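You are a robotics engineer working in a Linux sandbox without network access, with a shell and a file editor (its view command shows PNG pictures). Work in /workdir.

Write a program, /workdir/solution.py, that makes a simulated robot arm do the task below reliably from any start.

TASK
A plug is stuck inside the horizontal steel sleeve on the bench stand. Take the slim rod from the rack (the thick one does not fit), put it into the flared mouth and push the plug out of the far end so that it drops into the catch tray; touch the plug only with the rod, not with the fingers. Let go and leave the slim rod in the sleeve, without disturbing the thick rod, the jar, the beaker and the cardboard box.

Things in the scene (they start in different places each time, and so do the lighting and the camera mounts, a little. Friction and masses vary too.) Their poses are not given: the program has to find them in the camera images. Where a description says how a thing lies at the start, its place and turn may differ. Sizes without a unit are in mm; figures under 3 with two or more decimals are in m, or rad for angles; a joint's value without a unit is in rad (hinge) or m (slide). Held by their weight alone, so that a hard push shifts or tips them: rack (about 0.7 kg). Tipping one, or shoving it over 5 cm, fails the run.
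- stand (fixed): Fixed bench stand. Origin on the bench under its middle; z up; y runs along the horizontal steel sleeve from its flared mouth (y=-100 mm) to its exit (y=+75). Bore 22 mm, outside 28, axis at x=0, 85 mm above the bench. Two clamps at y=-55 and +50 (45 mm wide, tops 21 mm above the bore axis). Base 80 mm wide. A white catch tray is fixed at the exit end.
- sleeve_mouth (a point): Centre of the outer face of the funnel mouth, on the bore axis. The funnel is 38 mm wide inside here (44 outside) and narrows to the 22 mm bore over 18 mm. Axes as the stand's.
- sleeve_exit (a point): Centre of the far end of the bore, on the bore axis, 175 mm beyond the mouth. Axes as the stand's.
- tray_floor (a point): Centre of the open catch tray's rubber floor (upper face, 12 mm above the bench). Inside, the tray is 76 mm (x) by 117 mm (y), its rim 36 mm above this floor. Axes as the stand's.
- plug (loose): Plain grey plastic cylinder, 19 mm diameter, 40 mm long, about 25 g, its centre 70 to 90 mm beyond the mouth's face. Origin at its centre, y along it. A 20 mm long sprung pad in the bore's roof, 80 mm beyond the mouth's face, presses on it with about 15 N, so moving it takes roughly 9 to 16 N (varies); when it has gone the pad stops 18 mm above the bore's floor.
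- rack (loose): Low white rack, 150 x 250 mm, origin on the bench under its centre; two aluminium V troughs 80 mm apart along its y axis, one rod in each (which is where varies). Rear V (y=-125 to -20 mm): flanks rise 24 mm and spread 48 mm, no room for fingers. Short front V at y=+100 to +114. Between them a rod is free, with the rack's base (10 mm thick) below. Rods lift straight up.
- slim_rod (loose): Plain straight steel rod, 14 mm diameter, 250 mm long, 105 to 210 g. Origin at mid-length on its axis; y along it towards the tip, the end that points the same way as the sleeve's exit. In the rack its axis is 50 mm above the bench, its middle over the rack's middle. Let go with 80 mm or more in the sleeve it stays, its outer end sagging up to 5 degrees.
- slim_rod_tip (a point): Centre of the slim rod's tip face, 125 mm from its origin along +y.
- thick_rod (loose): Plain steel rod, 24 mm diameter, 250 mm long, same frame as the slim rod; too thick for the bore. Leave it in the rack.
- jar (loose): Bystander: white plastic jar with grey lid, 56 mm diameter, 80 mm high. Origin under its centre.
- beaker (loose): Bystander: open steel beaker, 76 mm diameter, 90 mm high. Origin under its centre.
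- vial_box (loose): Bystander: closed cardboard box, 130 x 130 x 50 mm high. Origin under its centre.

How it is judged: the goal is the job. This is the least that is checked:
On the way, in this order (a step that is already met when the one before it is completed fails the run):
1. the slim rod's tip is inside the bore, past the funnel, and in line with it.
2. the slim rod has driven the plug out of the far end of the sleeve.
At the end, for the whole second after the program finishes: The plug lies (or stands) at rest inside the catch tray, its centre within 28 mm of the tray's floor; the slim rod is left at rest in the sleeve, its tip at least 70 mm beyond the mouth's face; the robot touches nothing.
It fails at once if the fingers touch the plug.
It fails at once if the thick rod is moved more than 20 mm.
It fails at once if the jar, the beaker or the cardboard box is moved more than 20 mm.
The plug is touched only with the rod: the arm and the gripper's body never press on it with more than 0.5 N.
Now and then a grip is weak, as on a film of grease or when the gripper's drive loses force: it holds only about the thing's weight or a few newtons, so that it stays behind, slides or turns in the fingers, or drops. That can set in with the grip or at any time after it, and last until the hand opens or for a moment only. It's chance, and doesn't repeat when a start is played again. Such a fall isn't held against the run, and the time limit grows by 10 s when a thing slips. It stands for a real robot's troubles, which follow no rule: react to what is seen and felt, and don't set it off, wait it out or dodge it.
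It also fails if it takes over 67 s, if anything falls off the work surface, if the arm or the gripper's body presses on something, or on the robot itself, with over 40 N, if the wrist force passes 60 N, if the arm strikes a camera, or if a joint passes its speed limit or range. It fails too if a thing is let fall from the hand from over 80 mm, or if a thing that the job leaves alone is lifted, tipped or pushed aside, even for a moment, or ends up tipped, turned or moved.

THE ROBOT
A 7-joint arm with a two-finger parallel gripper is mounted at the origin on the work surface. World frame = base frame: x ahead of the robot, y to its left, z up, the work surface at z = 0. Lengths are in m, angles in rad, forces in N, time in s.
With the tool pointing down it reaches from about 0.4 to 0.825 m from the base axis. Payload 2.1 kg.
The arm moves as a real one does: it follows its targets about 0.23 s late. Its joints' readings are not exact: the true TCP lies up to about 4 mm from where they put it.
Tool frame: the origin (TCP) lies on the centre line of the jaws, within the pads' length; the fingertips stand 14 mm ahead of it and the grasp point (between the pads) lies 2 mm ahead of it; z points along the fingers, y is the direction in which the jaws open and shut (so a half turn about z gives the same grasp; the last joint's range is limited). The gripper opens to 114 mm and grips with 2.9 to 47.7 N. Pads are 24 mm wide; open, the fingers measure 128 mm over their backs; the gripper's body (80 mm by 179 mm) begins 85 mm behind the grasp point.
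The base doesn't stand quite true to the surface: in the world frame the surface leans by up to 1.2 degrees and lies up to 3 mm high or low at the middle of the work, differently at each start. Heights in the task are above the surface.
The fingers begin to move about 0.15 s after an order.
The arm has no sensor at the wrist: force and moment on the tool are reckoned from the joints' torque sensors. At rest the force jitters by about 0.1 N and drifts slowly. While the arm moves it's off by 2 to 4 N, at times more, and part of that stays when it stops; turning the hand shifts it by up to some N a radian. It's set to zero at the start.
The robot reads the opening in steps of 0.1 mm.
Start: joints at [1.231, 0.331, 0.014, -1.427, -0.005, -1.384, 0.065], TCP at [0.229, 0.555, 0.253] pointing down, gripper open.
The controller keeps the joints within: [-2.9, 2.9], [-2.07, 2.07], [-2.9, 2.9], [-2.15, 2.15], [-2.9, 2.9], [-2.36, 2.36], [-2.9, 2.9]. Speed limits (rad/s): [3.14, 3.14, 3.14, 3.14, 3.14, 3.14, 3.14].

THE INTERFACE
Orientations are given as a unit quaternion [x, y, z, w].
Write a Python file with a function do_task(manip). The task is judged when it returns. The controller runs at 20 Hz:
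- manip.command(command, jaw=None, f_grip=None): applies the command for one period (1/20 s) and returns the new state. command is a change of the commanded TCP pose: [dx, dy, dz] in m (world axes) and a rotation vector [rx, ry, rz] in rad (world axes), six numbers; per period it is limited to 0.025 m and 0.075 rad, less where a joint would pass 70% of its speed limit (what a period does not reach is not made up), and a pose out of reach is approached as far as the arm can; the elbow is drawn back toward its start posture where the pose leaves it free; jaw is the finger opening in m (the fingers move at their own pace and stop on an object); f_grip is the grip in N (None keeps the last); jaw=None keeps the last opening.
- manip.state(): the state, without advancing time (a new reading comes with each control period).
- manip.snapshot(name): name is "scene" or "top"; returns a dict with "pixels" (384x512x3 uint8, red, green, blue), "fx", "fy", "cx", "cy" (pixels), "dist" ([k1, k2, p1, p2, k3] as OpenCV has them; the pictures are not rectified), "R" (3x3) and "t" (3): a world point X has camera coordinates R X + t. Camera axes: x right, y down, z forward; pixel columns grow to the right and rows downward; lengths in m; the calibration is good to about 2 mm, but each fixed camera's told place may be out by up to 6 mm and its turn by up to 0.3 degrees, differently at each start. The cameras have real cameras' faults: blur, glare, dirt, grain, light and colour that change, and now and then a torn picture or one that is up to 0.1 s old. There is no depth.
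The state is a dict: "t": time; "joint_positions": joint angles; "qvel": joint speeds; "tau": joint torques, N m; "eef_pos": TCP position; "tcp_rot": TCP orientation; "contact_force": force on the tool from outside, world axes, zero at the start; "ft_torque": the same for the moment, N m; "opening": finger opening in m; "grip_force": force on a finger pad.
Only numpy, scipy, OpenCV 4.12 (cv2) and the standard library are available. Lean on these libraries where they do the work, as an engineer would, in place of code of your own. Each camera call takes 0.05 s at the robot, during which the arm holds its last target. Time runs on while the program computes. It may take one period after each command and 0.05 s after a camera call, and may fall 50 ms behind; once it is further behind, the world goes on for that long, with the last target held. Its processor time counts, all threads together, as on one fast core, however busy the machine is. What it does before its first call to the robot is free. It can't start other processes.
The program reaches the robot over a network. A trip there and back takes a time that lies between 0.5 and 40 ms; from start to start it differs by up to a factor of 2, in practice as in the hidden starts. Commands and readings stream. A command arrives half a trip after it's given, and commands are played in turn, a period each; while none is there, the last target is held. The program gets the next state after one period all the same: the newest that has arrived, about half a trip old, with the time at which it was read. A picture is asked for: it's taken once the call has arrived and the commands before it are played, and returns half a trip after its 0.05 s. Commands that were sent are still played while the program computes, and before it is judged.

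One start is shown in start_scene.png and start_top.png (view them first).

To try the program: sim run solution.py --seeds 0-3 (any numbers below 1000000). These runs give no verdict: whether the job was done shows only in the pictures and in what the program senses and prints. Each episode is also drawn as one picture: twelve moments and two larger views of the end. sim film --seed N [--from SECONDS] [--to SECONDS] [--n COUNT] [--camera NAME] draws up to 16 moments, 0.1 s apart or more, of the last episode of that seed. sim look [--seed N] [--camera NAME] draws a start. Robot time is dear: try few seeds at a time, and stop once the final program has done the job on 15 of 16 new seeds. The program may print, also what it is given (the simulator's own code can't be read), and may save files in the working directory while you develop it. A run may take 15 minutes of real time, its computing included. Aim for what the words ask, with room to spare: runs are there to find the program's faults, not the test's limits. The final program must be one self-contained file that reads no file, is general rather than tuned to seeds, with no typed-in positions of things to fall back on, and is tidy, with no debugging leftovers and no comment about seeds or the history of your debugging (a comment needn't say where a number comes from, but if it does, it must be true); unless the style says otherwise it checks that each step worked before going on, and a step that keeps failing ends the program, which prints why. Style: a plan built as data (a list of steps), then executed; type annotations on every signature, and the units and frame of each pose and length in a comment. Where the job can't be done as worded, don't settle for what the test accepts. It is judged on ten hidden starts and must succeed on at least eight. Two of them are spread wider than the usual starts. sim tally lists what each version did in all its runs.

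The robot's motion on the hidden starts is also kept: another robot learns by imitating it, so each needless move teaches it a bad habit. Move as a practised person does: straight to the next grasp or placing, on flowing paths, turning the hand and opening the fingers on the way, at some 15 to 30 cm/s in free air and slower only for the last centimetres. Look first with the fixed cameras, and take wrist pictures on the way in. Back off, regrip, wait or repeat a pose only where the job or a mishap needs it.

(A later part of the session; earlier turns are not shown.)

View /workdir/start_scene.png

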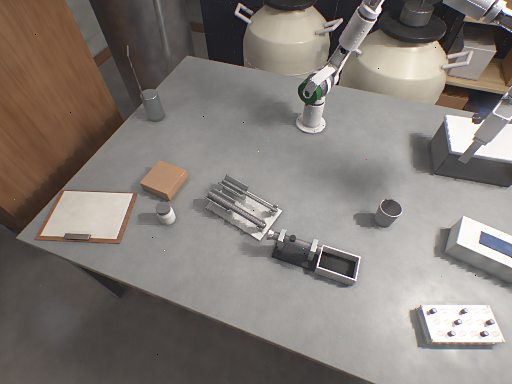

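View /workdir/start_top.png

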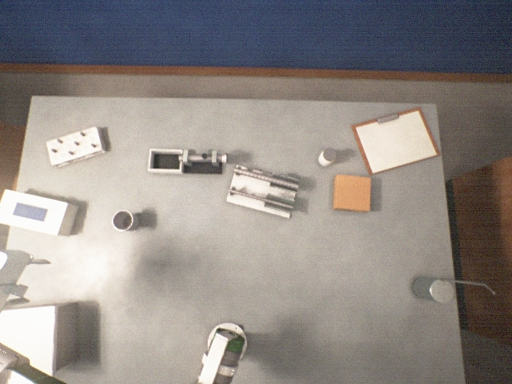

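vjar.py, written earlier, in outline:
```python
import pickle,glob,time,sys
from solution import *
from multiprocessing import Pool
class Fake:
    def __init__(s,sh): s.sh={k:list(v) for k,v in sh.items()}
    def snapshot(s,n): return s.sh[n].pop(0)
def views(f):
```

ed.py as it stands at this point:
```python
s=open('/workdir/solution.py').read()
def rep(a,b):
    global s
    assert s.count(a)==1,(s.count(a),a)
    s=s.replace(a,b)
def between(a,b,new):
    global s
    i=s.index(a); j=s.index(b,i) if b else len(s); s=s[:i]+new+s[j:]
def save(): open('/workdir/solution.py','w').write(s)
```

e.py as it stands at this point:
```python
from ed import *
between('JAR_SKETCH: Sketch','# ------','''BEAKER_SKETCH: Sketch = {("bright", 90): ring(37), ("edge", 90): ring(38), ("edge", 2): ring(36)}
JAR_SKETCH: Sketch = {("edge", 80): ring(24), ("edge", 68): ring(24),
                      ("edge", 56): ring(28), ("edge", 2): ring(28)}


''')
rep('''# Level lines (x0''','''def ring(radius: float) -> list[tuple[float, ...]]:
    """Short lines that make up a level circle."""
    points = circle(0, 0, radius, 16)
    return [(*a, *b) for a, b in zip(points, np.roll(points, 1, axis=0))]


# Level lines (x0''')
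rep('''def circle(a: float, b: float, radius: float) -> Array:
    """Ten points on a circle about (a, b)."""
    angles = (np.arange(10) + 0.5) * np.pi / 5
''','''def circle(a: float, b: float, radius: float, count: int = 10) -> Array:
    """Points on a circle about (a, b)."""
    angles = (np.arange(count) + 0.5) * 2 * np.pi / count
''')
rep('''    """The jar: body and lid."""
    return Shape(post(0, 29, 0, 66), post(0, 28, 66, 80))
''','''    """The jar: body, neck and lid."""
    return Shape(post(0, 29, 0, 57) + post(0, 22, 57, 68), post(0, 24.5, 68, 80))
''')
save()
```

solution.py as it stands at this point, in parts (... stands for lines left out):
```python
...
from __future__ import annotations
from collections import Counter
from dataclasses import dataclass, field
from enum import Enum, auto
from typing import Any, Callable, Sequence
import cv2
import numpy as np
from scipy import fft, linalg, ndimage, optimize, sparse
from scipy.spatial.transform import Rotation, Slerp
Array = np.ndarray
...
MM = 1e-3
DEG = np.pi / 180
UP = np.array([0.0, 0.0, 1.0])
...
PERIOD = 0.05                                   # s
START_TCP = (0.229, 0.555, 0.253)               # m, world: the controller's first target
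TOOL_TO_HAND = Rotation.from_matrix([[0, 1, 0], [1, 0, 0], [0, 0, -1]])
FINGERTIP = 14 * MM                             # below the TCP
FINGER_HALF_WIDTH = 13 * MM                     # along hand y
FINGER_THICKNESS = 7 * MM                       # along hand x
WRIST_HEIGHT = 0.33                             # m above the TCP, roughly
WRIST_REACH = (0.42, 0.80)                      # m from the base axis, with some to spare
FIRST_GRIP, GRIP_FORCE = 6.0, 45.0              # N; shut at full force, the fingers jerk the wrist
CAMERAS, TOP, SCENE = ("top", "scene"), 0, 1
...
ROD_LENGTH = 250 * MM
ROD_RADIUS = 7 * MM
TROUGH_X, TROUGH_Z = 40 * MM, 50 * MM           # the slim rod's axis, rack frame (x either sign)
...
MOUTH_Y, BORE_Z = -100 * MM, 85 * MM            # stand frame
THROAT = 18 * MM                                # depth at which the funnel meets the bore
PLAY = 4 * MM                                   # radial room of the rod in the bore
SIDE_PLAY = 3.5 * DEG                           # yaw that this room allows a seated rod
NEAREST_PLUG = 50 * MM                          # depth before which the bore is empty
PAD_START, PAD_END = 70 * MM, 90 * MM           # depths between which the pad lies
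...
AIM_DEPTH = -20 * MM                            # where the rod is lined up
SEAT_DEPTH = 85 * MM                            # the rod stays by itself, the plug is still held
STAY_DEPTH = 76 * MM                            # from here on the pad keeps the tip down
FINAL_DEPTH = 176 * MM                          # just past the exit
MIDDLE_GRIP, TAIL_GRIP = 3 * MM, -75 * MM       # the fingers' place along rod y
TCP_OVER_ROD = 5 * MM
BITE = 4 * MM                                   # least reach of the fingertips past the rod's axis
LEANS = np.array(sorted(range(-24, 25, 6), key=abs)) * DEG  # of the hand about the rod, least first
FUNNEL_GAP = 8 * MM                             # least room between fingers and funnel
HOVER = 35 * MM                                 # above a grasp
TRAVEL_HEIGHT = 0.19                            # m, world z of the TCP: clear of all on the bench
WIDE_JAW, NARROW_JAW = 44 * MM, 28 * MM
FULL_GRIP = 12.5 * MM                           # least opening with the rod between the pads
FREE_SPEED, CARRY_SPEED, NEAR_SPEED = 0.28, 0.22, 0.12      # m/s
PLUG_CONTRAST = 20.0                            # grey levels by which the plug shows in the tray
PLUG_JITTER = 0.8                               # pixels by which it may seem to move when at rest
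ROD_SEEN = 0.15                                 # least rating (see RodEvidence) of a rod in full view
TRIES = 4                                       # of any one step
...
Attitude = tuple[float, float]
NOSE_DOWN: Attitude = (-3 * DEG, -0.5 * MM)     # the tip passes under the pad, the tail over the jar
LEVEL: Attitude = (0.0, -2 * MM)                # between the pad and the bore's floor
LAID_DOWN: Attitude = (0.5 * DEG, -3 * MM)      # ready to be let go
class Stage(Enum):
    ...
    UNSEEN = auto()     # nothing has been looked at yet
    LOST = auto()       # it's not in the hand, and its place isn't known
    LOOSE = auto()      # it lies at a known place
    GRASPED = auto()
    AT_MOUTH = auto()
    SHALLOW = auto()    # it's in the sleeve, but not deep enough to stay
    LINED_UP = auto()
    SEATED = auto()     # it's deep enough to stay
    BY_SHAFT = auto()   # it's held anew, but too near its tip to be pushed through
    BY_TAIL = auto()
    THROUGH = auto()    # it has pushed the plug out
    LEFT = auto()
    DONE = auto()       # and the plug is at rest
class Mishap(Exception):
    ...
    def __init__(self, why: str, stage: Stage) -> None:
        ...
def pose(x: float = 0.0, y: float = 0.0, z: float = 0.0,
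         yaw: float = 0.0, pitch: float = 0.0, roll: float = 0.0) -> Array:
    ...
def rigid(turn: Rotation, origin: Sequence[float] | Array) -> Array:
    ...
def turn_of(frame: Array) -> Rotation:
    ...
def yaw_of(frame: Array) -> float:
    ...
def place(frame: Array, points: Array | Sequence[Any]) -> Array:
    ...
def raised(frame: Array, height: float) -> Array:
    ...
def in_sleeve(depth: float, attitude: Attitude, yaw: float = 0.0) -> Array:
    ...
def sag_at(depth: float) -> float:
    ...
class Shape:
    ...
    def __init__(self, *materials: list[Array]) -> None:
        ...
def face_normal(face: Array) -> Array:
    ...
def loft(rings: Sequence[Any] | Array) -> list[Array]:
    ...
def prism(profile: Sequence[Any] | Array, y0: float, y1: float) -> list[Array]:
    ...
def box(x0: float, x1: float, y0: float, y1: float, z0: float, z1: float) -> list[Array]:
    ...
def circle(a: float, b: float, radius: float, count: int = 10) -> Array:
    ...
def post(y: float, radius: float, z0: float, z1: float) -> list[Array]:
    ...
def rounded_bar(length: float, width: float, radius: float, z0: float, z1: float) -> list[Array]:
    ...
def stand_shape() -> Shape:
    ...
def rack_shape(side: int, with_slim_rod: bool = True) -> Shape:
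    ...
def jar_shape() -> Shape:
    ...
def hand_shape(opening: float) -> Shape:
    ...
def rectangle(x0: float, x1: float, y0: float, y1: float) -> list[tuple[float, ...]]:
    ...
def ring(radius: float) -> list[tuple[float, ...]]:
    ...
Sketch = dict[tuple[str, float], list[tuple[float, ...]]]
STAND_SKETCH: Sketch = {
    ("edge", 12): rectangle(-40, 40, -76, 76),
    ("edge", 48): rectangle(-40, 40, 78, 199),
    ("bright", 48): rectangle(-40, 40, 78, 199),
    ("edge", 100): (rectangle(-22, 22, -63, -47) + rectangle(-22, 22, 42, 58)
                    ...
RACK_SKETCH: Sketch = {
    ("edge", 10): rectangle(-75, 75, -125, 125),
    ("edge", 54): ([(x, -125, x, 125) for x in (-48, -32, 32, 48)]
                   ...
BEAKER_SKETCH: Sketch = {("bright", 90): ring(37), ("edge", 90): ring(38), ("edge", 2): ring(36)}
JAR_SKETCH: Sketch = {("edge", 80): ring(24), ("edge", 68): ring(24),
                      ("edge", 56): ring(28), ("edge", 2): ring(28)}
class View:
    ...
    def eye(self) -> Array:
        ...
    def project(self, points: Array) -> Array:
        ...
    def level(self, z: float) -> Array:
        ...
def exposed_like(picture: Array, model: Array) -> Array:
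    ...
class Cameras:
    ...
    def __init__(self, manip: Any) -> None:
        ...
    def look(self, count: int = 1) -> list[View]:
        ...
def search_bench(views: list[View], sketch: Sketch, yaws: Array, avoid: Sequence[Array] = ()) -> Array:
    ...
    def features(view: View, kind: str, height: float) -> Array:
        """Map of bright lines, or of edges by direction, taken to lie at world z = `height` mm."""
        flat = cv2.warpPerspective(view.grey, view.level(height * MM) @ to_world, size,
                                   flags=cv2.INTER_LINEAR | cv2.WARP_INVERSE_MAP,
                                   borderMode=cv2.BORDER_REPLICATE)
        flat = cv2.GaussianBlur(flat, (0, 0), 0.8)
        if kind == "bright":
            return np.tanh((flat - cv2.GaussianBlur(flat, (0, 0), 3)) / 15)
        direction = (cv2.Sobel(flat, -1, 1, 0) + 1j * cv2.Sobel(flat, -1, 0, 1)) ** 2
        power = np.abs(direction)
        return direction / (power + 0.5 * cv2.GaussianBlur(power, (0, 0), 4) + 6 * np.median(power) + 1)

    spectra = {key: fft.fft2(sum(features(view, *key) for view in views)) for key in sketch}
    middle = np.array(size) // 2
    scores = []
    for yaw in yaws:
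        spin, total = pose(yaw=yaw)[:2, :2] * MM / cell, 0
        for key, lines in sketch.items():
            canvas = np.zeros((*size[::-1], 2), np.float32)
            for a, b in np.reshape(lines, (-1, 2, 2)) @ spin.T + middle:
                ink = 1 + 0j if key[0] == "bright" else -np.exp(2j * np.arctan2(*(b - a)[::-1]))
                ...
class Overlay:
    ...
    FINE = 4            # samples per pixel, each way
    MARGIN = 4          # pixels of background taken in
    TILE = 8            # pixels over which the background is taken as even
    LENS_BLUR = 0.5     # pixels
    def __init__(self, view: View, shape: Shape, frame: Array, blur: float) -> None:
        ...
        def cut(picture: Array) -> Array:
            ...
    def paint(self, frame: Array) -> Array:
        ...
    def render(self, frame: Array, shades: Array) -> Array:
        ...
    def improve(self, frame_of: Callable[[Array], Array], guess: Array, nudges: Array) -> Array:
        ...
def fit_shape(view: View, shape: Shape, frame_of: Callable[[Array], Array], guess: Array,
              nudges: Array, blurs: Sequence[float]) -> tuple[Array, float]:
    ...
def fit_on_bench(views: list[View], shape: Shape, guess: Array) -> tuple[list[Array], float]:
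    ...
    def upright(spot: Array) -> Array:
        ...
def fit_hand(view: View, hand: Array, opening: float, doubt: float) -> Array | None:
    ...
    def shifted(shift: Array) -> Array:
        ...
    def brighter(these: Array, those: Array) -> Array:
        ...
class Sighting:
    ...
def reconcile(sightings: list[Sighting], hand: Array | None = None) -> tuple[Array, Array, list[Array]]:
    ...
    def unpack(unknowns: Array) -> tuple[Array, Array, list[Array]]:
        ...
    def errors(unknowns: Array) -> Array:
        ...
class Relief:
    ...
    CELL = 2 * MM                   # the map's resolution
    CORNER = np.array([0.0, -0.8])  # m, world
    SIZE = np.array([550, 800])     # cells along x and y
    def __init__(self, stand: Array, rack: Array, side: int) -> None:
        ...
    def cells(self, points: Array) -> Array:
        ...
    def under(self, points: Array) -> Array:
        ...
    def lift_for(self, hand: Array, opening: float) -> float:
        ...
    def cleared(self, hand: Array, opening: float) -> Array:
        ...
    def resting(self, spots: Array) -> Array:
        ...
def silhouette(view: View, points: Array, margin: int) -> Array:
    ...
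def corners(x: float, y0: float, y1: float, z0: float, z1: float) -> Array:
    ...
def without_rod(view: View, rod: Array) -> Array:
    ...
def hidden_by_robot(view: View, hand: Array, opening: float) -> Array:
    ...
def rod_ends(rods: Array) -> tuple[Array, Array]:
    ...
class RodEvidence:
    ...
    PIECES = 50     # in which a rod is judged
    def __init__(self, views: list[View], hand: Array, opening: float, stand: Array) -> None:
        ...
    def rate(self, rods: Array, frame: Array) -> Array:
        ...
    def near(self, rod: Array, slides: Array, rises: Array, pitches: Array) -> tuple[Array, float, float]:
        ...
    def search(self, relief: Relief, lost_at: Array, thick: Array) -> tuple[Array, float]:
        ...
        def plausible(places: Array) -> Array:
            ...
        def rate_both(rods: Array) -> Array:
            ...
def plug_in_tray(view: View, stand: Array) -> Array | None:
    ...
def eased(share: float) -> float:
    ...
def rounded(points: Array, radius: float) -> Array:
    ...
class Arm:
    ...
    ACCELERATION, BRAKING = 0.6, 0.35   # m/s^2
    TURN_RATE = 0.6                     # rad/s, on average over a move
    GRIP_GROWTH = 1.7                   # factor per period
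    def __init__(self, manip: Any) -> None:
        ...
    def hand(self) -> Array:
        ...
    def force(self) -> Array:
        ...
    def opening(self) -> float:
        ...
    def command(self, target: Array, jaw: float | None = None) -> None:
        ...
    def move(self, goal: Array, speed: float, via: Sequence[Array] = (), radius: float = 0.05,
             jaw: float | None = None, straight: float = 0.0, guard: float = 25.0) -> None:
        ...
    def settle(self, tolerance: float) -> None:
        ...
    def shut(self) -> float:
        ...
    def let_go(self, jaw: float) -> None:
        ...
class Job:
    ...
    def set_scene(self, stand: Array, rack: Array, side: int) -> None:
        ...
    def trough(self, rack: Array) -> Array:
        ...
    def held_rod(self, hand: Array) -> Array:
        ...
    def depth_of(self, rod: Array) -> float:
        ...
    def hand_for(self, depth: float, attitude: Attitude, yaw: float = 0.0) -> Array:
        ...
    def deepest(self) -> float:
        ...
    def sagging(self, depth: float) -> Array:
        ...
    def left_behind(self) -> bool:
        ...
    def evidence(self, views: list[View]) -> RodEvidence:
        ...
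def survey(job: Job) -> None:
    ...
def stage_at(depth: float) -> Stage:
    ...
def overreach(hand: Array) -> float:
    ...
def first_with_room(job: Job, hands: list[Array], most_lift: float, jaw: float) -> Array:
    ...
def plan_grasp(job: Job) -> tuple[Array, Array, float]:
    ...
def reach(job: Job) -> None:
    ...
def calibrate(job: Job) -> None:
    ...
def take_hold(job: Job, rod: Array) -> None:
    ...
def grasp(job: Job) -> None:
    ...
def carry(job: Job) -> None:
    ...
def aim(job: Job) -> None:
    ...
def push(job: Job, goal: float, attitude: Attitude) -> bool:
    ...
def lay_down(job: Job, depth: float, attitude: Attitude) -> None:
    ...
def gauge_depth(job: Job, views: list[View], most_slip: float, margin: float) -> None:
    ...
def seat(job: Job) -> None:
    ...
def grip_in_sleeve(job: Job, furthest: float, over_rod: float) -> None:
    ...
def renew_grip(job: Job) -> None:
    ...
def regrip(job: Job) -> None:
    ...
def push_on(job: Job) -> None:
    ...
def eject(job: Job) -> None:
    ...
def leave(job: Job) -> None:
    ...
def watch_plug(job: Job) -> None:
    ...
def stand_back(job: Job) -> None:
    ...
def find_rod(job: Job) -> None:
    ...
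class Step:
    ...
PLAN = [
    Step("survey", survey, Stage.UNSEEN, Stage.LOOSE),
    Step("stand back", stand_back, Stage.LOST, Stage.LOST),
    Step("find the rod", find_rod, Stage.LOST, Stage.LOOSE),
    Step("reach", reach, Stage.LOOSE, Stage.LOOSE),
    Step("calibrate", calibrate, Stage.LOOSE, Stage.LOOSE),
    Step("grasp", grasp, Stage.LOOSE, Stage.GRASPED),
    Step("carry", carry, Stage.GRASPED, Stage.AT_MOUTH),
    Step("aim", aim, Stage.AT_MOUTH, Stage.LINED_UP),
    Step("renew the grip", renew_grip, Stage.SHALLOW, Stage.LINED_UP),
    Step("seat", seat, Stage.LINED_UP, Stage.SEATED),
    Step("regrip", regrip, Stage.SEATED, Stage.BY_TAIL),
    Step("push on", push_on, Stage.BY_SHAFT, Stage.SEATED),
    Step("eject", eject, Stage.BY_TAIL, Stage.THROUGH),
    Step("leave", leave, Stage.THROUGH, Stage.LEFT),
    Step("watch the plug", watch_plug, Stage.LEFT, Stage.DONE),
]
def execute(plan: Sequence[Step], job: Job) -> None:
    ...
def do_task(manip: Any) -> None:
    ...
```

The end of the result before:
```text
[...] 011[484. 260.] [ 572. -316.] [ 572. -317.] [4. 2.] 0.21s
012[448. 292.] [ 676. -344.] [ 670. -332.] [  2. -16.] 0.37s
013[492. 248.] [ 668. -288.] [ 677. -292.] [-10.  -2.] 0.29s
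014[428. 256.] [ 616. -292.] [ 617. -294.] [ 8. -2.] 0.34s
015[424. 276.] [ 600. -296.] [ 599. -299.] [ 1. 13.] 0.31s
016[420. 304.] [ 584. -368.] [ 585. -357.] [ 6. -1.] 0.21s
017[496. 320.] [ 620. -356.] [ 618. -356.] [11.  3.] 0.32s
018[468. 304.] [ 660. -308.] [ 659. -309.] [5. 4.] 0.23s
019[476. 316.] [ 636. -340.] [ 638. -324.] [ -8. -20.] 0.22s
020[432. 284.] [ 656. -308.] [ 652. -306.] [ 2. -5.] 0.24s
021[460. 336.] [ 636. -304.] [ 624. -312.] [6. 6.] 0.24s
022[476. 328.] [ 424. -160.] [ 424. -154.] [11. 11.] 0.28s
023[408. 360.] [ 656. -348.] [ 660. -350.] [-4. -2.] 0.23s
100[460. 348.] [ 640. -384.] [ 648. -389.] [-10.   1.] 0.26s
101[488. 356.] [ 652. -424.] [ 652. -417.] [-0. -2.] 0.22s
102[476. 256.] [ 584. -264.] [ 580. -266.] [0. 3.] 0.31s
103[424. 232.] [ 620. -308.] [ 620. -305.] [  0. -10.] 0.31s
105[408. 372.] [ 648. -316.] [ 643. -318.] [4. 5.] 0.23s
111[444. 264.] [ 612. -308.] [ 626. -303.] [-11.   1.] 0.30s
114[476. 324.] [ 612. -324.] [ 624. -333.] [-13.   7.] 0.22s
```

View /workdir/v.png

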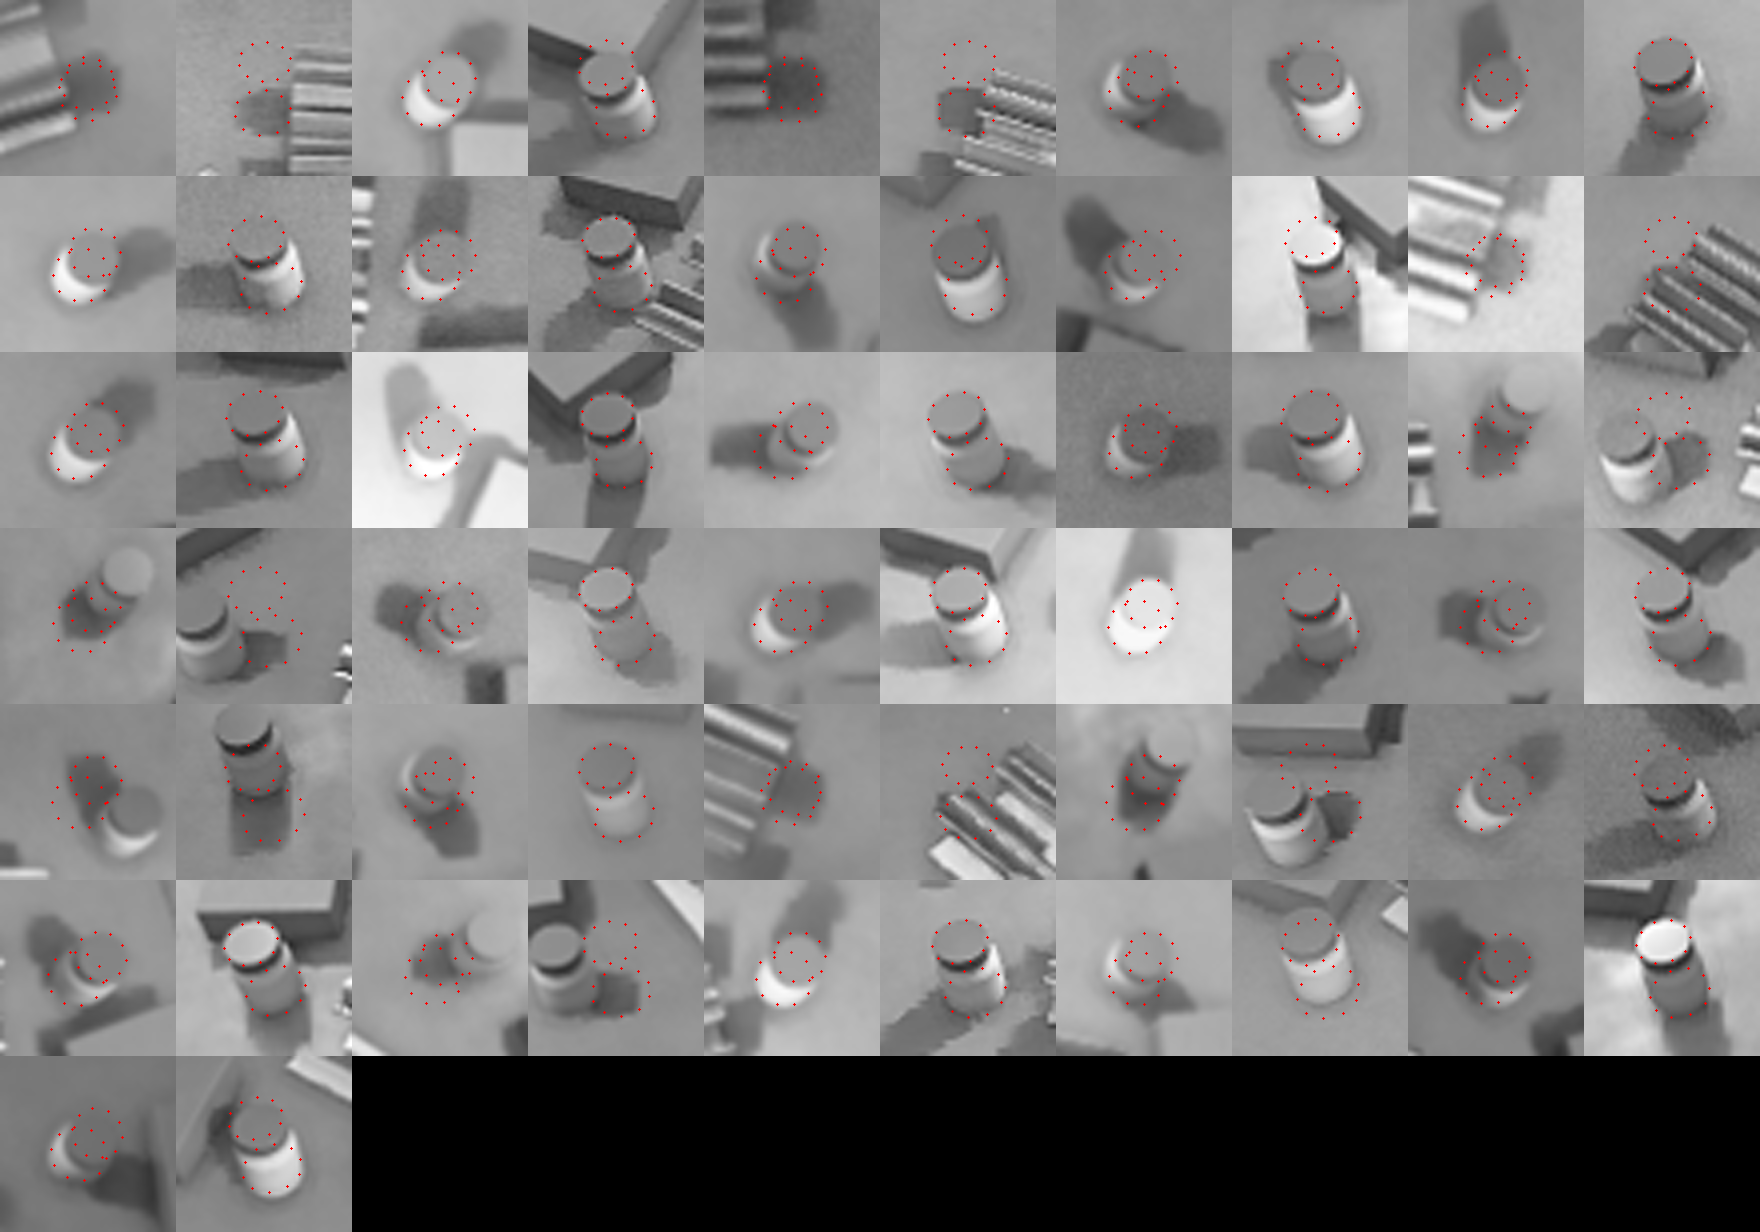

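```bash
cd /workdir && export OMP_NUM_THREADS=1 OPENBLAS_NUM_THREADS=1; cat > vjar2.py <<'X'
from vjar import *
import solution
np.set_printoptions(precision=1)
G={3:(664,-338),4:(692,-300),5:(655,-316),7:(634,-305),10:(681,-378),11:(575,-316),13:(668,-293),17:(625,-354),18:(663,-306),21:(630,-306),25:(652,-420),30:(612,-326)}
VS={k:views(FILES[k]) for k in G}
def shape(p):
    R,h,rn,z1,rl,z2=p
    P=lambda r,a,b:loft([[(*xy,z) for xy in circle(0,0,r,20)] for z in(a,b)])
    return Shape(P(R,0,h),P(rn,h,z1),P(rl,z1,z2))
def cost(p):
    s=shape(p); c=0
    for k,g in G.items():
        T,m=fit_shape(VS[k][1],s,lambda q:pose(*q),np.array(g)*MM,np.full(2,.0012),(0.9,0.5,)); c+=np.log(m)
    return c/len(G)
p=np.array([28,60,22,68,24.5,80.])
with Pool(4) as pool:
  for it in range(3):
    for i in range(6):
        C=[p+np.eye(6)[i]*d for d in(-3,-1.5,0,1.5,3)]; c=pool.map(cost,C); p=C[int(np.argmin(c))]
    print(p,min(c))
o=[]
for k,g in list(G.items())[:8]:
    v=VS[k][1]; T,m=fit_shape(v,shape(p),lambda q:pose(*q),np.array(g)*MM,np.full(2,.0012),(0.9,.5))
    u,w=v.project(place(T,(0,0,.04))); im=cv2.resize(np.dstack([cv2.getRectSubPix(v.grey,(40,40),(float(u),float(w)))]*3).clip(0,255).astype(np.uint8),None,fx=10,fy=10,interpolation=cv2.INTER_CUBIC)
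    for q in ((v.project(place(T,[(x*MM,y*MM,z*MM) for rr,z in((p[0],0),(p[4],p[5])) for x,y in circle(0,0,rr,16)]))-[u,w]+20)*10-.5).round().astype(int): cv2.circle(im,q,2,(0,0,255),-1)
    o.append(im)
cv2.imwrite('v.png',np.vstack([np.hstack(o[:4]),np.hstack(o[4:])]))
X
python3 vjar2.py
```

View /workdir/v.png

```text
[25.  58.5 23.5 66.5 24.5 78.5] 4.313505311687458
[25.  55.5 23.5 63.5 24.5 78.5] 4.283631985764417
[23.5 52.5 20.5 63.5 24.5 77. ] 4.226187108349327
```

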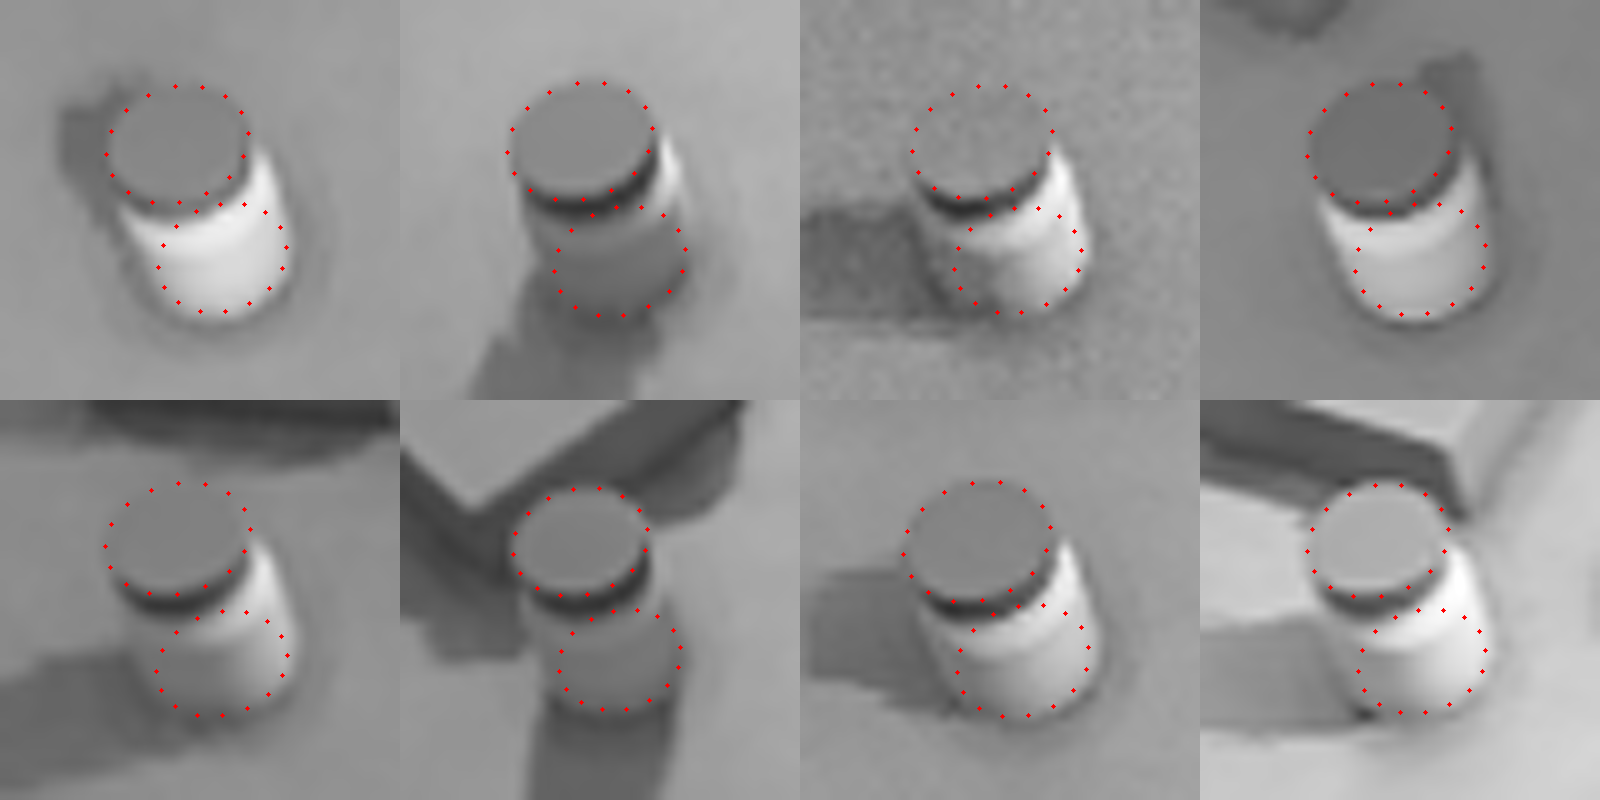

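```bash
cd /workdir && export OMP_NUM_THREADS=1 OPENBLAS_NUM_THREADS=1; cat > e.py <<'X'
from ed import *
rep('''        if kind == "bright":
            return np.tanh((flat - cv2.GaussianBlur(flat, (0, 0), 3)) / 15)
''','''        if kind != "edge":
            return np.tanh((flat - cv2.GaussianBlur(flat, (0, 0), 3)) / (15 if kind == "bright" else -15))
''')
rep('''ink = 1 + 0j if key[0] == "bright" else -np.exp(2j * np.arctan2(*(b - a)[::-1]))''','''ink = -np.exp(2j * np.arctan2(*(b - a)[::-1])) if key[0] == "edge" else 1 + 0j''')
rep("Map of bright lines, or","Map of bright or dark lines, or")
rep('''    """The jar: body, neck and lid."""
    return Shape(post(0, 29, 0, 57) + post(0, 22, 57, 68), post(0, 24.5, 68, 80))
''','''    """The jar: body and lid."""
    body = loft([[(*xy, z) for xy in circle(0, 0, r)] for z, r in ((0, 28.5), (55, 28.5), (66, 24))])
    return Shape(body, post(0, 25.3, 66, 80))
''')
save()
X
python3 e.py; cat > vjar3.py <<'X'
from vjar import *
E=lambda z,r:{("edge",z):ring(r)}
D={("dark",73):ring(24.5)}
VAR=[{**E(80,24.5),**E(66,24.5)},{**E(80,24.5),**E(66,24.5),**D},{**E(80,24.5),**E(66,24.5),**E(2,27),**D},{**E(80,24.5),**E(66,24.5),**E(30,28),**D},{**E(80,24.5),**E(66,24.5),**D,("bright",57):ring(26)},{**E(80,24.5),**E(66,24.5),**E(2,27),**D,("bright",57):ring(26)}]
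def two(f):
    V=views(f); yaws=np.arange(-60,61,4)*DEG
    r=search_bench(V,RACK_SKETCH,yaws); s=search_bench(V,STAND_SKETCH,yaws,[r]); b=search_bench(V,BEAKER_SKETCH,np.zeros(1),[r,s])
    return f[-7:-4]+' '.join('%-14s'%(search_bench(V,k,np.zeros(1),[r,s,b])[:2]*1e3) for k in VAR)
with Pool(4) as p: print(*p.map(two,FILES),sep='\n')
X
python3 vjar3.py
```

```text
000[ 616. -336.]  [ 616. -336.]  [ 444. -104.]  [644. 160.]    [ 616. -332.]  [ 616. -332.] 
001[468. 624.]    [508. 580.]    [516. 616.]    [572. 316.]    [ 664. -344.]  [ 664. -344.] 
002[ 440. -112.]  [684. 200.]    [680. 200.]    [680. 200.]    [ 636. -348.]  [ 636. -348.] 
003[ 668. -332.]  [ 668. -336.]  [ 668. -336.]  [ 668. -332.]  [ 668. -332.]  [ 668. -332.] 
004[ 692. -300.]  [ 692. -300.]  [ 692. -300.]  [ 692. -300.]  [ 692. -300.]  [ 692. -300.] 
005[ 648. -316.]  [448. 576.]    [ 652. -316.]  [632. 340.]    [ 652. -312.]  [ 652. -312.] 
006[ 568. -348.]  [ 572. -344.]  [ 572. -348.]  [600. 292.]    [ 572. -344.]  [ 572. -344.] 
007[ 644. -304.]  [ 640. -304.]  [ 640. -304.]  [ 640. -304.]  [ 640. -300.]  [ 640. -300.] 
008[ 600. -340.]  [ 600. -340.]  [ 612. -356.]  [ 612. -352.]  [ 596. -340.]  [ 576. -384.] 
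009[ 680. -300.]  [676. 244.]    [ 448. -132.]  [680. 248.]    [ 680. -300.]  [ 684. -300.] 
010[ 676. -380.]  [ 680. -380.]  [516. 620.]    [ 680. -380.]  [ 684. -376.]  [ 676. -380.] 
011[ 612. -280.]  [ 612. -280.]  [ 612. -284.]  [ 612. -284.]  [ 524. -304.]  [ 572. -316.] 
012[ 672. -348.]  [ 672. -344.]  [ 672. -344.]  [ 672. -344.]  [ 672. -344.]  [ 672. -344.] 
013[ 664. -288.]  [676. 192.]    [ 668. -292.]  [676. 192.]    [ 668. -288.]  [ 668. -288.] 
014[ 616. -292.]  [ 620. -292.]  [ 616. -292.]  [ 616. -292.]  [ 656. -316.]  [ 616. -292.] 
015[ 636. -336.]  [ 596. -296.]  [ 600. -296.]  [ 600. -296.]  [ 636. -324.]  [ 596. -292.] 
016[ 584. -368.]  [ 584. -368.]  [ 584. -368.]  [ 584. -368.]  [ 584. -368.]  [ 584. -368.] 
017[ 616. -352.]  [452. 580.]    [ 616. -356.]  [656. 284.]    [ 616. -352.]  [ 616. -352.] 
018[ 660. -308.]  [516. 604.]    [ 664. -308.]  [516. 608.]    [ 664. -304.]  [ 664. -304.] 
019[ 636. -340.]  [ 636. -340.]  [ 636. -340.]  [ 636. -340.]  [ 636. -340.]  [ 636. -340.] 
020[ 652. -304.]  [ 652. -304.]  [ 624. -344.]  [ 656. -308.]  [ 624. -344.]  [ 624. -344.] 
021[ 632. -304.]  [ 632. -304.]  [ 632. -304.]  [ 632. -304.]  [ 632. -304.]  [ 632. -304.] 
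022[ 604. -392.]  [384. 584.]    [ 604. -388.]  [ 604. -388.]  [ 604. -388.]  [ 604. -388.] 
023[ 632. -340.]  [ 656. -344.]  [ 656. -348.]  [ 656. -348.]  [ 636. -344.]  [ 692. -364.] 
100[ 672. -420.]  [ 648. -380.]  [512. 608.]    [ 644. -384.]  [ 648. -380.]  [ 648. -380.] 
101[ 652. -420.]  [ 652. -420.]  [ 652. -420.]  [ 652. -420.]  [ 652. -420.]  [ 652. -420.] 
102[ 580. -260.]  [600. 168.]    [596. 168.]    [596. 168.]    [612. 232.]    [612. 232.]   
103[ 620. -312.]  [ 624. -312.]  [ 624. -312.]  [ 624. -312.]  [ 620. -312.]  [ 620. -308.] 
105[ 648. -316.]  [684. 216.]    [684. 216.]    [684. 216.]    [ 640. -320.]  [ 640. -320.] 
111[ 620. -304.]  [ 620. -304.]  [ 652. -264.]  [ 652. -264.]  [ 620. -304.]  [ 620. -304.] 
114[ 612. -324.]  [444. 564.]    [ 616. -328.]  [444. 568.]    [ 620. -320.]  [ 620. -320.]
```

```bash
cd /workdir && export OMP_NUM_THREADS=1 OPENBLAS_NUM_THREADS=1; cat > vjar4.py <<'X'
from vjar import *
import os
np.set_printoptions(precision=2)
def find_jar(view, dbg=False):
    grey = cv2.GaussianBlur(np.log(np.maximum(view.grey, 0) + 10), (0, 0), 0.5)
    spots = np.dstack(np.meshgrid(np.arange(0.3, 0.9, 4 * MM), np.arange(-0.64, 0.64, 4 * MM))).astype(np.float32)
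    eye=view.eye
    facing = np.arctan2(eye[1] - spots[..., 1], eye[0] - spots[..., 0]).astype(np.float32)
    def shades(radius, z, angles):
        H=view.level(z*MM)
        return np.array([cv2.remap(grey, cv2.perspectiveTransform(spots + np.float32(radius*MM) * np.dstack([np.cos(facing + a), np.sin(facing + a)]), H), None, cv2.INTER_LINEAR, borderMode=cv2.BORDER_REPLICATE) for a in angles.astype(np.float32)])
    front=np.linspace(-66,66,7)*DEG
    lid=shades(18,80,np.r_[front,np.array([115,160,200,245])*DEG]); rim=shades(24.5,72,front); sh=shades(27,57,front)
    a=np.tanh((sh-rim)/.15); b=np.tanh((lid[:7]-rim)/.15)
    F=[a.mean(0),a.min(0),b.mean(0),b.min(0),np.tanh(lid.std(0)/.08)]
    score=F[0]+.5*F[1]+.5*F[2]+.25*F[3]-F[4]
    return spots,score,F
def two(f):
    V=views(f); t=time.time(); spots,score,F=find_jar(V[1]); t=time.time()-t
    i=np.unravel_index(score.argmax(),score.shape); far=np.linalg.norm(spots-spots[i],axis=2)>.025; k=np.unravel_index(np.where(far,score,-9).argmax(),score.shape)
    return '%s %s %.2f %s| next %s %.2f %s %.2fs'%(f[-7:-4],(spots[i]*1e3).round().astype(int),score[i],np.array(F)[:,*i],(spots[k]*1e3).round().astype(int),score[k],np.array(F)[:,*k],t)
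if __name__=='__main__':
  with Pool(4) as p: print(*p.map(two,FILES),sep='\n')
X
python3 vjar4.py
```

```text
000 [ 612 -336] 1.60 [ 0.97  0.77  0.76 -0.07  0.12]| next [460 304] 0.98 [0.64 0.16 0.82 0.65 0.3 ] 0.06s
001 [ 664 -344] 1.54 [ 0.98  0.93  0.67 -0.53  0.11]| next [620 -52] 1.08 [0.85 0.77 0.99 0.99 0.89] 0.03s
002 [ 632 -348] 1.72 [0.99 0.97 0.77 0.02 0.15]| next [500 588] 0.96 [0.86 0.58 0.75 0.21 0.61] 0.05s
003 [ 668 -332] 1.50 [0.99 0.93 0.5  0.13 0.23]| next [524 304] 1.26 [1.   0.98 0.75 0.53 0.73] 0.04s
004 [ 688 -304] 1.88 [0.95 0.67 0.95 0.79 0.08]| next [508 324] 1.55 [0.89 0.58 0.75 0.62 0.16] 0.05s
005 [ 656 -316] 1.53 [0.96 0.75 0.85 0.08 0.26]| next [508 580] 1.05 [0.75 0.55 0.96 0.92 0.7 ] 0.05s
006 [ 572 -348] 1.82 [0.95 0.68 0.96 0.86 0.17]| next [544 -48] 1.03 [0.98 0.89 0.87 0.1  0.86] 0.07s
007 [ 640 -300] 1.59 [ 1.    0.98  0.59 -0.19  0.14]| next [476 272] 1.28 [0.86 0.53 0.6  0.22 0.2 ] 0.04s
008 [ 580 -384] 1.77 [0.96 0.76 1.   0.98 0.32]| next [464 272] 1.31 [0.88 0.53 0.53 0.23 0.16] 0.03s
009 [ 680 -296] 1.45 [ 0.96  0.81  0.6  -0.59  0.07]| next [516 580] 1.02 [0.88 0.66 0.92 0.88 0.87] 0.03s
010 [ 680 -380] 1.62 [ 0.98  0.87  0.75 -0.37  0.08]| next [472 292] 1.10 [0.73 0.41 0.74 0.38 0.3 ] 0.04s
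011 [ 576 -316] 1.88 [0.98 0.84 0.99 0.95 0.24]| next [540 252] 0.99 [0.83 0.53 0.65 0.38 0.53] 0.03s
012 [ 672 -348] 1.92 [0.97 0.89 0.94 0.82 0.18]| next [ 448 -116] 1.14 [0.89 0.68 0.98 0.94 0.81] 0.05s
013 [ 664 -292] 1.69 [ 0.98  0.87  0.82 -0.    0.14]| next [508 580] 1.01 [0.93 0.66 0.78 0.22 0.69] 0.05s
014 [480 248] 1.41 [ 1.    0.99  0.59 -0.02  0.37]| next [ 652 -320] 1.22 [ 0.93  0.53  0.73 -0.16  0.3 ] 0.04s
015 [ 632 -328] 1.75 [0.97 0.92 0.83 0.04 0.1 ]| next [472 268] 1.41 [0.98 0.94 0.56 0.31 0.39] 0.03s
016 [ 588 -360] 1.60 [0.85 0.68 0.93 0.75 0.24]| next [476 296] 1.46 [0.93 0.69 0.47 0.38 0.14] 0.03s
017 [ 628 -356] 1.24 [0.88 0.23 0.78 0.14 0.19]| next [512 584] 1.00 [0.9  0.74 0.77 0.4  0.75] 0.03s
018 [ 664 -308] 1.68 [0.92 0.5  0.94 0.71 0.14]| next [524 292] 1.13 [0.75 0.42 0.64 0.54 0.28] 0.03s
019 [ 628 -348] 1.90 [0.99 0.91 0.94 0.56 0.15]| next [ 664 -300] 1.00 [0.83 0.69 0.83 0.74 0.78] 0.03s
020 [ 616 -344] 1.81 [0.99 0.98 1.   0.97 0.41]| next [488 280] 1.36 [0.84 0.45 0.71 0.36 0.15] 0.03s
021 [508 316] 1.71 [0.98 0.95 0.53 0.39 0.11]| next [ 628 -308] 1.38 [0.95 0.85 0.38 0.08 0.2 ] 0.04s
022 [ 604 -384] 1.71 [1.   1.   0.66 0.25 0.18]| next [524 316] 1.50 [0.98 0.93 0.74 0.41 0.42] 0.05s
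023 [460 348] 1.81 [0.99 0.96 0.75 0.43 0.14]| next [ 692 -364] 1.47 [ 0.98  0.93  0.65 -0.7   0.13] 0.05s
100 [ 644 -380] 1.66 [0.98 0.9  0.86 0.2  0.26]| next [552  -8] 1.12 [ 0.96  0.89  0.79 -0.01  0.67] 0.03s
101 [ 652 -420] 1.82 [0.99 0.95 1.   1.   0.39]| next [536 340] 1.06 [0.9  0.45 0.65 0.4  0.48] 0.03s
102 [ 600 -308] 1.96 [0.97 0.82 0.96 0.82 0.11]| next [524 248] 1.15 [ 0.99  0.94  0.35 -0.06  0.46] 0.03s
103 [ 620 -316] 1.44 [0.95 0.65 0.83 0.08 0.27]| next [484 224] 1.30 [0.89 0.69 0.6  0.21 0.29] 0.03s
105 [444 348] 1.82 [1.   1.   0.74 0.52 0.17]| next [ 636 -324] 1.42 [0.98 0.92 0.52 0.02 0.29] 0.04s
111 [ 612 -304] 1.57 [0.91 0.42 1.   1.   0.31]| next [496 260] 1.14 [0.87 0.45 0.58 0.14 0.28] 0.03s
114 [ 616 -320] 1.71 [1.   0.99 0.66 0.19 0.17]| next [ 644 -540] 1.61 [0.95 0.86 0.79 0.62 0.32] 0.04s
```

```bash
cd /workdir && export OMP_NUM_THREADS=1 OPENBLAS_NUM_THREADS=1; python3 - <<'X'
s=open('vjar4.py').read()
s=s.replace("    score=F[0]","""    up=shades(28,42,front); lo=shades(28,10,front); out=shades(35,0,front)
    F+=[np.tanh((up-rim)/.15).mean(0),np.tanh(np.abs(up-lo)/.15).mean(0),np.tanh(np.abs(out-lo)/.15).mean(0)]
    score=F[0]""").replace("score=F[0]+.5*F[1]+.5*F[2]+.25*F[3]-F[4]","score=F[0]+.5*F[1]+.5*F[2]-F[4]+.5*F[5]-F[6]+.5*F[7]")
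open('vjar4.py','w').write(s)
X
python3 vjar4.py
```

```text
000 [ 612 -336] 1.60 [ 0.97  0.77  0.76 -0.07  0.12  0.86  0.71  0.53]| next [496 264] 0.94 [ 0.94  0.86 -0.27 -0.65  0.68  0.97  0.17  0.15] 0.12s
001 [ 664 -344] 1.66 [ 0.98  0.93  0.67 -0.53  0.11  0.93  0.79  0.61]| next [512 324] 1.06 [0.64 0.3  0.75 0.49 0.32 0.8  0.6  0.81] 0.09s
002 [ 632 -348] 2.10 [0.99 0.97 0.77 0.02 0.15 0.99 0.51 0.8 ]| next [500 588] 1.23 [0.86 0.58 0.75 0.21 0.61 0.97 0.18 0.04] 0.12s
003 [ 668 -332] 1.78 [0.99 0.93 0.5  0.13 0.23 0.98 0.58 0.8 ]| next [528 304] 1.27 [ 0.99  0.98  0.01 -0.61  0.46  1.    0.29  0.06] 0.10s
004 [ 688 -300] 1.73 [ 0.98  0.92  0.75 -0.68  0.09  0.89  0.76  0.66]| next [508 324] 1.39 [0.89 0.58 0.75 0.62 0.16 0.96 0.62 0.27] 0.12s
005 [ 656 -316] 1.65 [0.96 0.75 0.85 0.08 0.26 0.89 0.71 0.82]| next [528 300] 1.19 [ 0.84  0.54  0.62 -0.36  0.45  0.92  0.55  0.62] 0.10s
006 [ 568 -348] 2.09 [0.93 0.55 0.95 0.73 0.18 0.96 0.27 0.74]| next [ 676 -324] 1.10 [ 0.85  0.75 -0.29 -0.59  0.48  0.88  0.18  0.46] 0.10s
007 [ 640 -300] 1.82 [ 1.    0.98  0.59 -0.19  0.14  0.98  0.67  0.72]| next [476 272] 1.30 [0.86 0.53 0.6  0.22 0.2  0.91 0.87 0.98] 0.09s
008 [ 580 -384] 1.82 [0.96 0.76 1.   0.98 0.32 0.95 0.56 0.77]| next [464 272] 1.65 [0.88 0.53 0.53 0.23 0.16 0.94 0.43 0.71] 0.09s
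009 [ 680 -296] 1.56 [ 0.96  0.81  0.6  -0.59  0.07  0.92  0.74  0.47]| next [416 -16] 0.90 [ 0.55  0.05  0.6  -0.12  0.13  0.54  0.51  0.77] 0.09s
010 [ 680 -380] 1.78 [ 0.98  0.87  0.75 -0.37  0.08  0.94  0.67  0.53]| next [472 292] 1.48 [0.73 0.41 0.74 0.38 0.3  0.93 0.33 0.67] 0.10s
011 [ 572 -316] 1.74 [ 0.91  0.65  0.8  -0.36  0.22  0.89  0.52  0.81]| next [608 296] 1.15 [ 0.85  0.74 -0.33 -0.62  0.22  0.93  0.18  0.06] 0.09s
012 [ 672 -352] 1.74 [ 0.92  0.7   0.77 -0.52  0.15  0.82  0.58  0.83]| next [ 840 -468] 1.17 [0.98 0.95 0.79 0.63 0.98 0.99 0.24 0.1 ] 0.06s
013 [ 664 -292] 1.86 [ 0.98  0.87  0.82 -0.    0.14  0.96  0.69  0.75]| next [536 232] 1.17 [ 0.9   0.49  0.43 -0.24  0.37  0.99  0.38  0.11] 0.08s
014 [480 248] 1.70 [ 1.    0.99  0.59 -0.02  0.37  1.    0.28  0.13]| next [ 652 -320] 1.37 [ 0.93  0.53  0.73 -0.16  0.3   0.89  0.67  0.67] 0.09s
015 [ 632 -328] 1.86 [0.97 0.92 0.83 0.04 0.1  0.94 0.66 0.61]| next [472 268] 1.67 [0.98 0.94 0.56 0.31 0.39 0.99 0.64 0.97] 0.09s
016 [476 296] 1.67 [0.93 0.69 0.47 0.38 0.14 0.99 0.22 0.06]| next [ 588 -360] 1.65 [0.85 0.68 0.93 0.75 0.24 0.71 0.34 0.43] 0.09s
017 [ 624 -356] 1.34 [ 0.92  0.58  0.73 -0.28  0.46  0.92  0.52  0.58]| next [512 580] 1.01 [0.93 0.85 0.55 0.21 0.74 1.   0.42 0.07] 0.10s
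018 [ 660 -308] 1.78 [0.91 0.51 0.93 0.62 0.12 0.92 0.55 0.7 ]| next [524 292] 1.30 [0.75 0.42 0.64 0.54 0.28 0.88 0.59 0.92] 0.09s
019 [ 628 -348] 2.01 [0.99 0.91 0.94 0.56 0.15 0.91 0.66 0.91]| next [ 572 -328] 0.92 [ 0.99  0.95 -0.53 -0.9   0.81  0.99  0.06  0.21] 0.09s
020 [ 616 -344] 1.87 [0.99 0.98 1.   0.97 0.41 0.97 0.58 0.79]| next [ 656 -304] 1.41 [ 0.83  0.6   0.62 -0.44  0.31  0.94  0.42  0.44] 0.07s
021 [508 316] 1.82 [0.98 0.95 0.53 0.39 0.11 0.99 0.34 0.1 ]| next [ 628 -308] 1.44 [0.95 0.85 0.38 0.08 0.2  0.87 0.53 0.34] 0.06s
022 [ 604 -384] 1.79 [1.   1.   0.66 0.25 0.18 1.   0.79 0.88]| next [524 316] 1.61 [0.98 0.93 0.74 0.41 0.42 1.   0.35 0.13] 0.09s
023 [460 344] 1.96 [0.99 0.98 0.7  0.41 0.15 1.   0.25 0.04]| next [ 688 -368] 1.52 [ 0.92  0.44  0.81 -0.11  0.15  0.85  0.65  0.69] 0.06s
100 [ 644 -380] 1.80 [0.98 0.9  0.86 0.2  0.26 0.97 0.56 0.54]| next [552  -8] 1.34 [ 0.96  0.89  0.79 -0.01  0.67  0.94  0.64  0.77] 0.06s
101 [ 652 -420] 1.61 [0.99 0.95 1.   1.   0.39 0.86 0.67 0.55]| next [536 340] 1.05 [0.9  0.45 0.65 0.4  0.48 0.98 0.44 0.06] 0.06s
102 [ 600 -308] 1.81 [0.97 0.82 0.96 0.82 0.11 0.93 0.76 0.7 ]| next [524 248] 1.28 [ 0.99  0.94  0.35 -0.06  0.46  1.    0.83  0.88] 0.10s
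103 [ 616 -316] 1.81 [ 0.97  0.84  0.75 -0.64  0.19  0.95  0.56  0.66]| next [484 224] 1.70 [0.89 0.69 0.6  0.21 0.29 0.96 0.17 0.29] 0.10s
105 [444 348] 1.92 [1.   1.   0.74 0.52 0.17 1.   0.3  0.07]| next [ 636 -324] 1.62 [0.98 0.92 0.52 0.02 0.29 0.94 0.53 0.54] 0.09s
111 [ 612 -304] 1.63 [0.91 0.42 1.   1.   0.31 0.83 0.49 0.78]| next [432 268] 1.31 [ 0.81  0.55 -0.03 -0.32  0.25  0.59  0.13  0.66] 0.09s
114 [ 616 -320] 2.15 [1.   0.99 0.66 0.19 0.17 0.99 0.44 0.88]| next [ 644 -540] 1.63 [0.95 0.86 0.79 0.62 0.32 0.96 0.54 0.46] 0.06s
```

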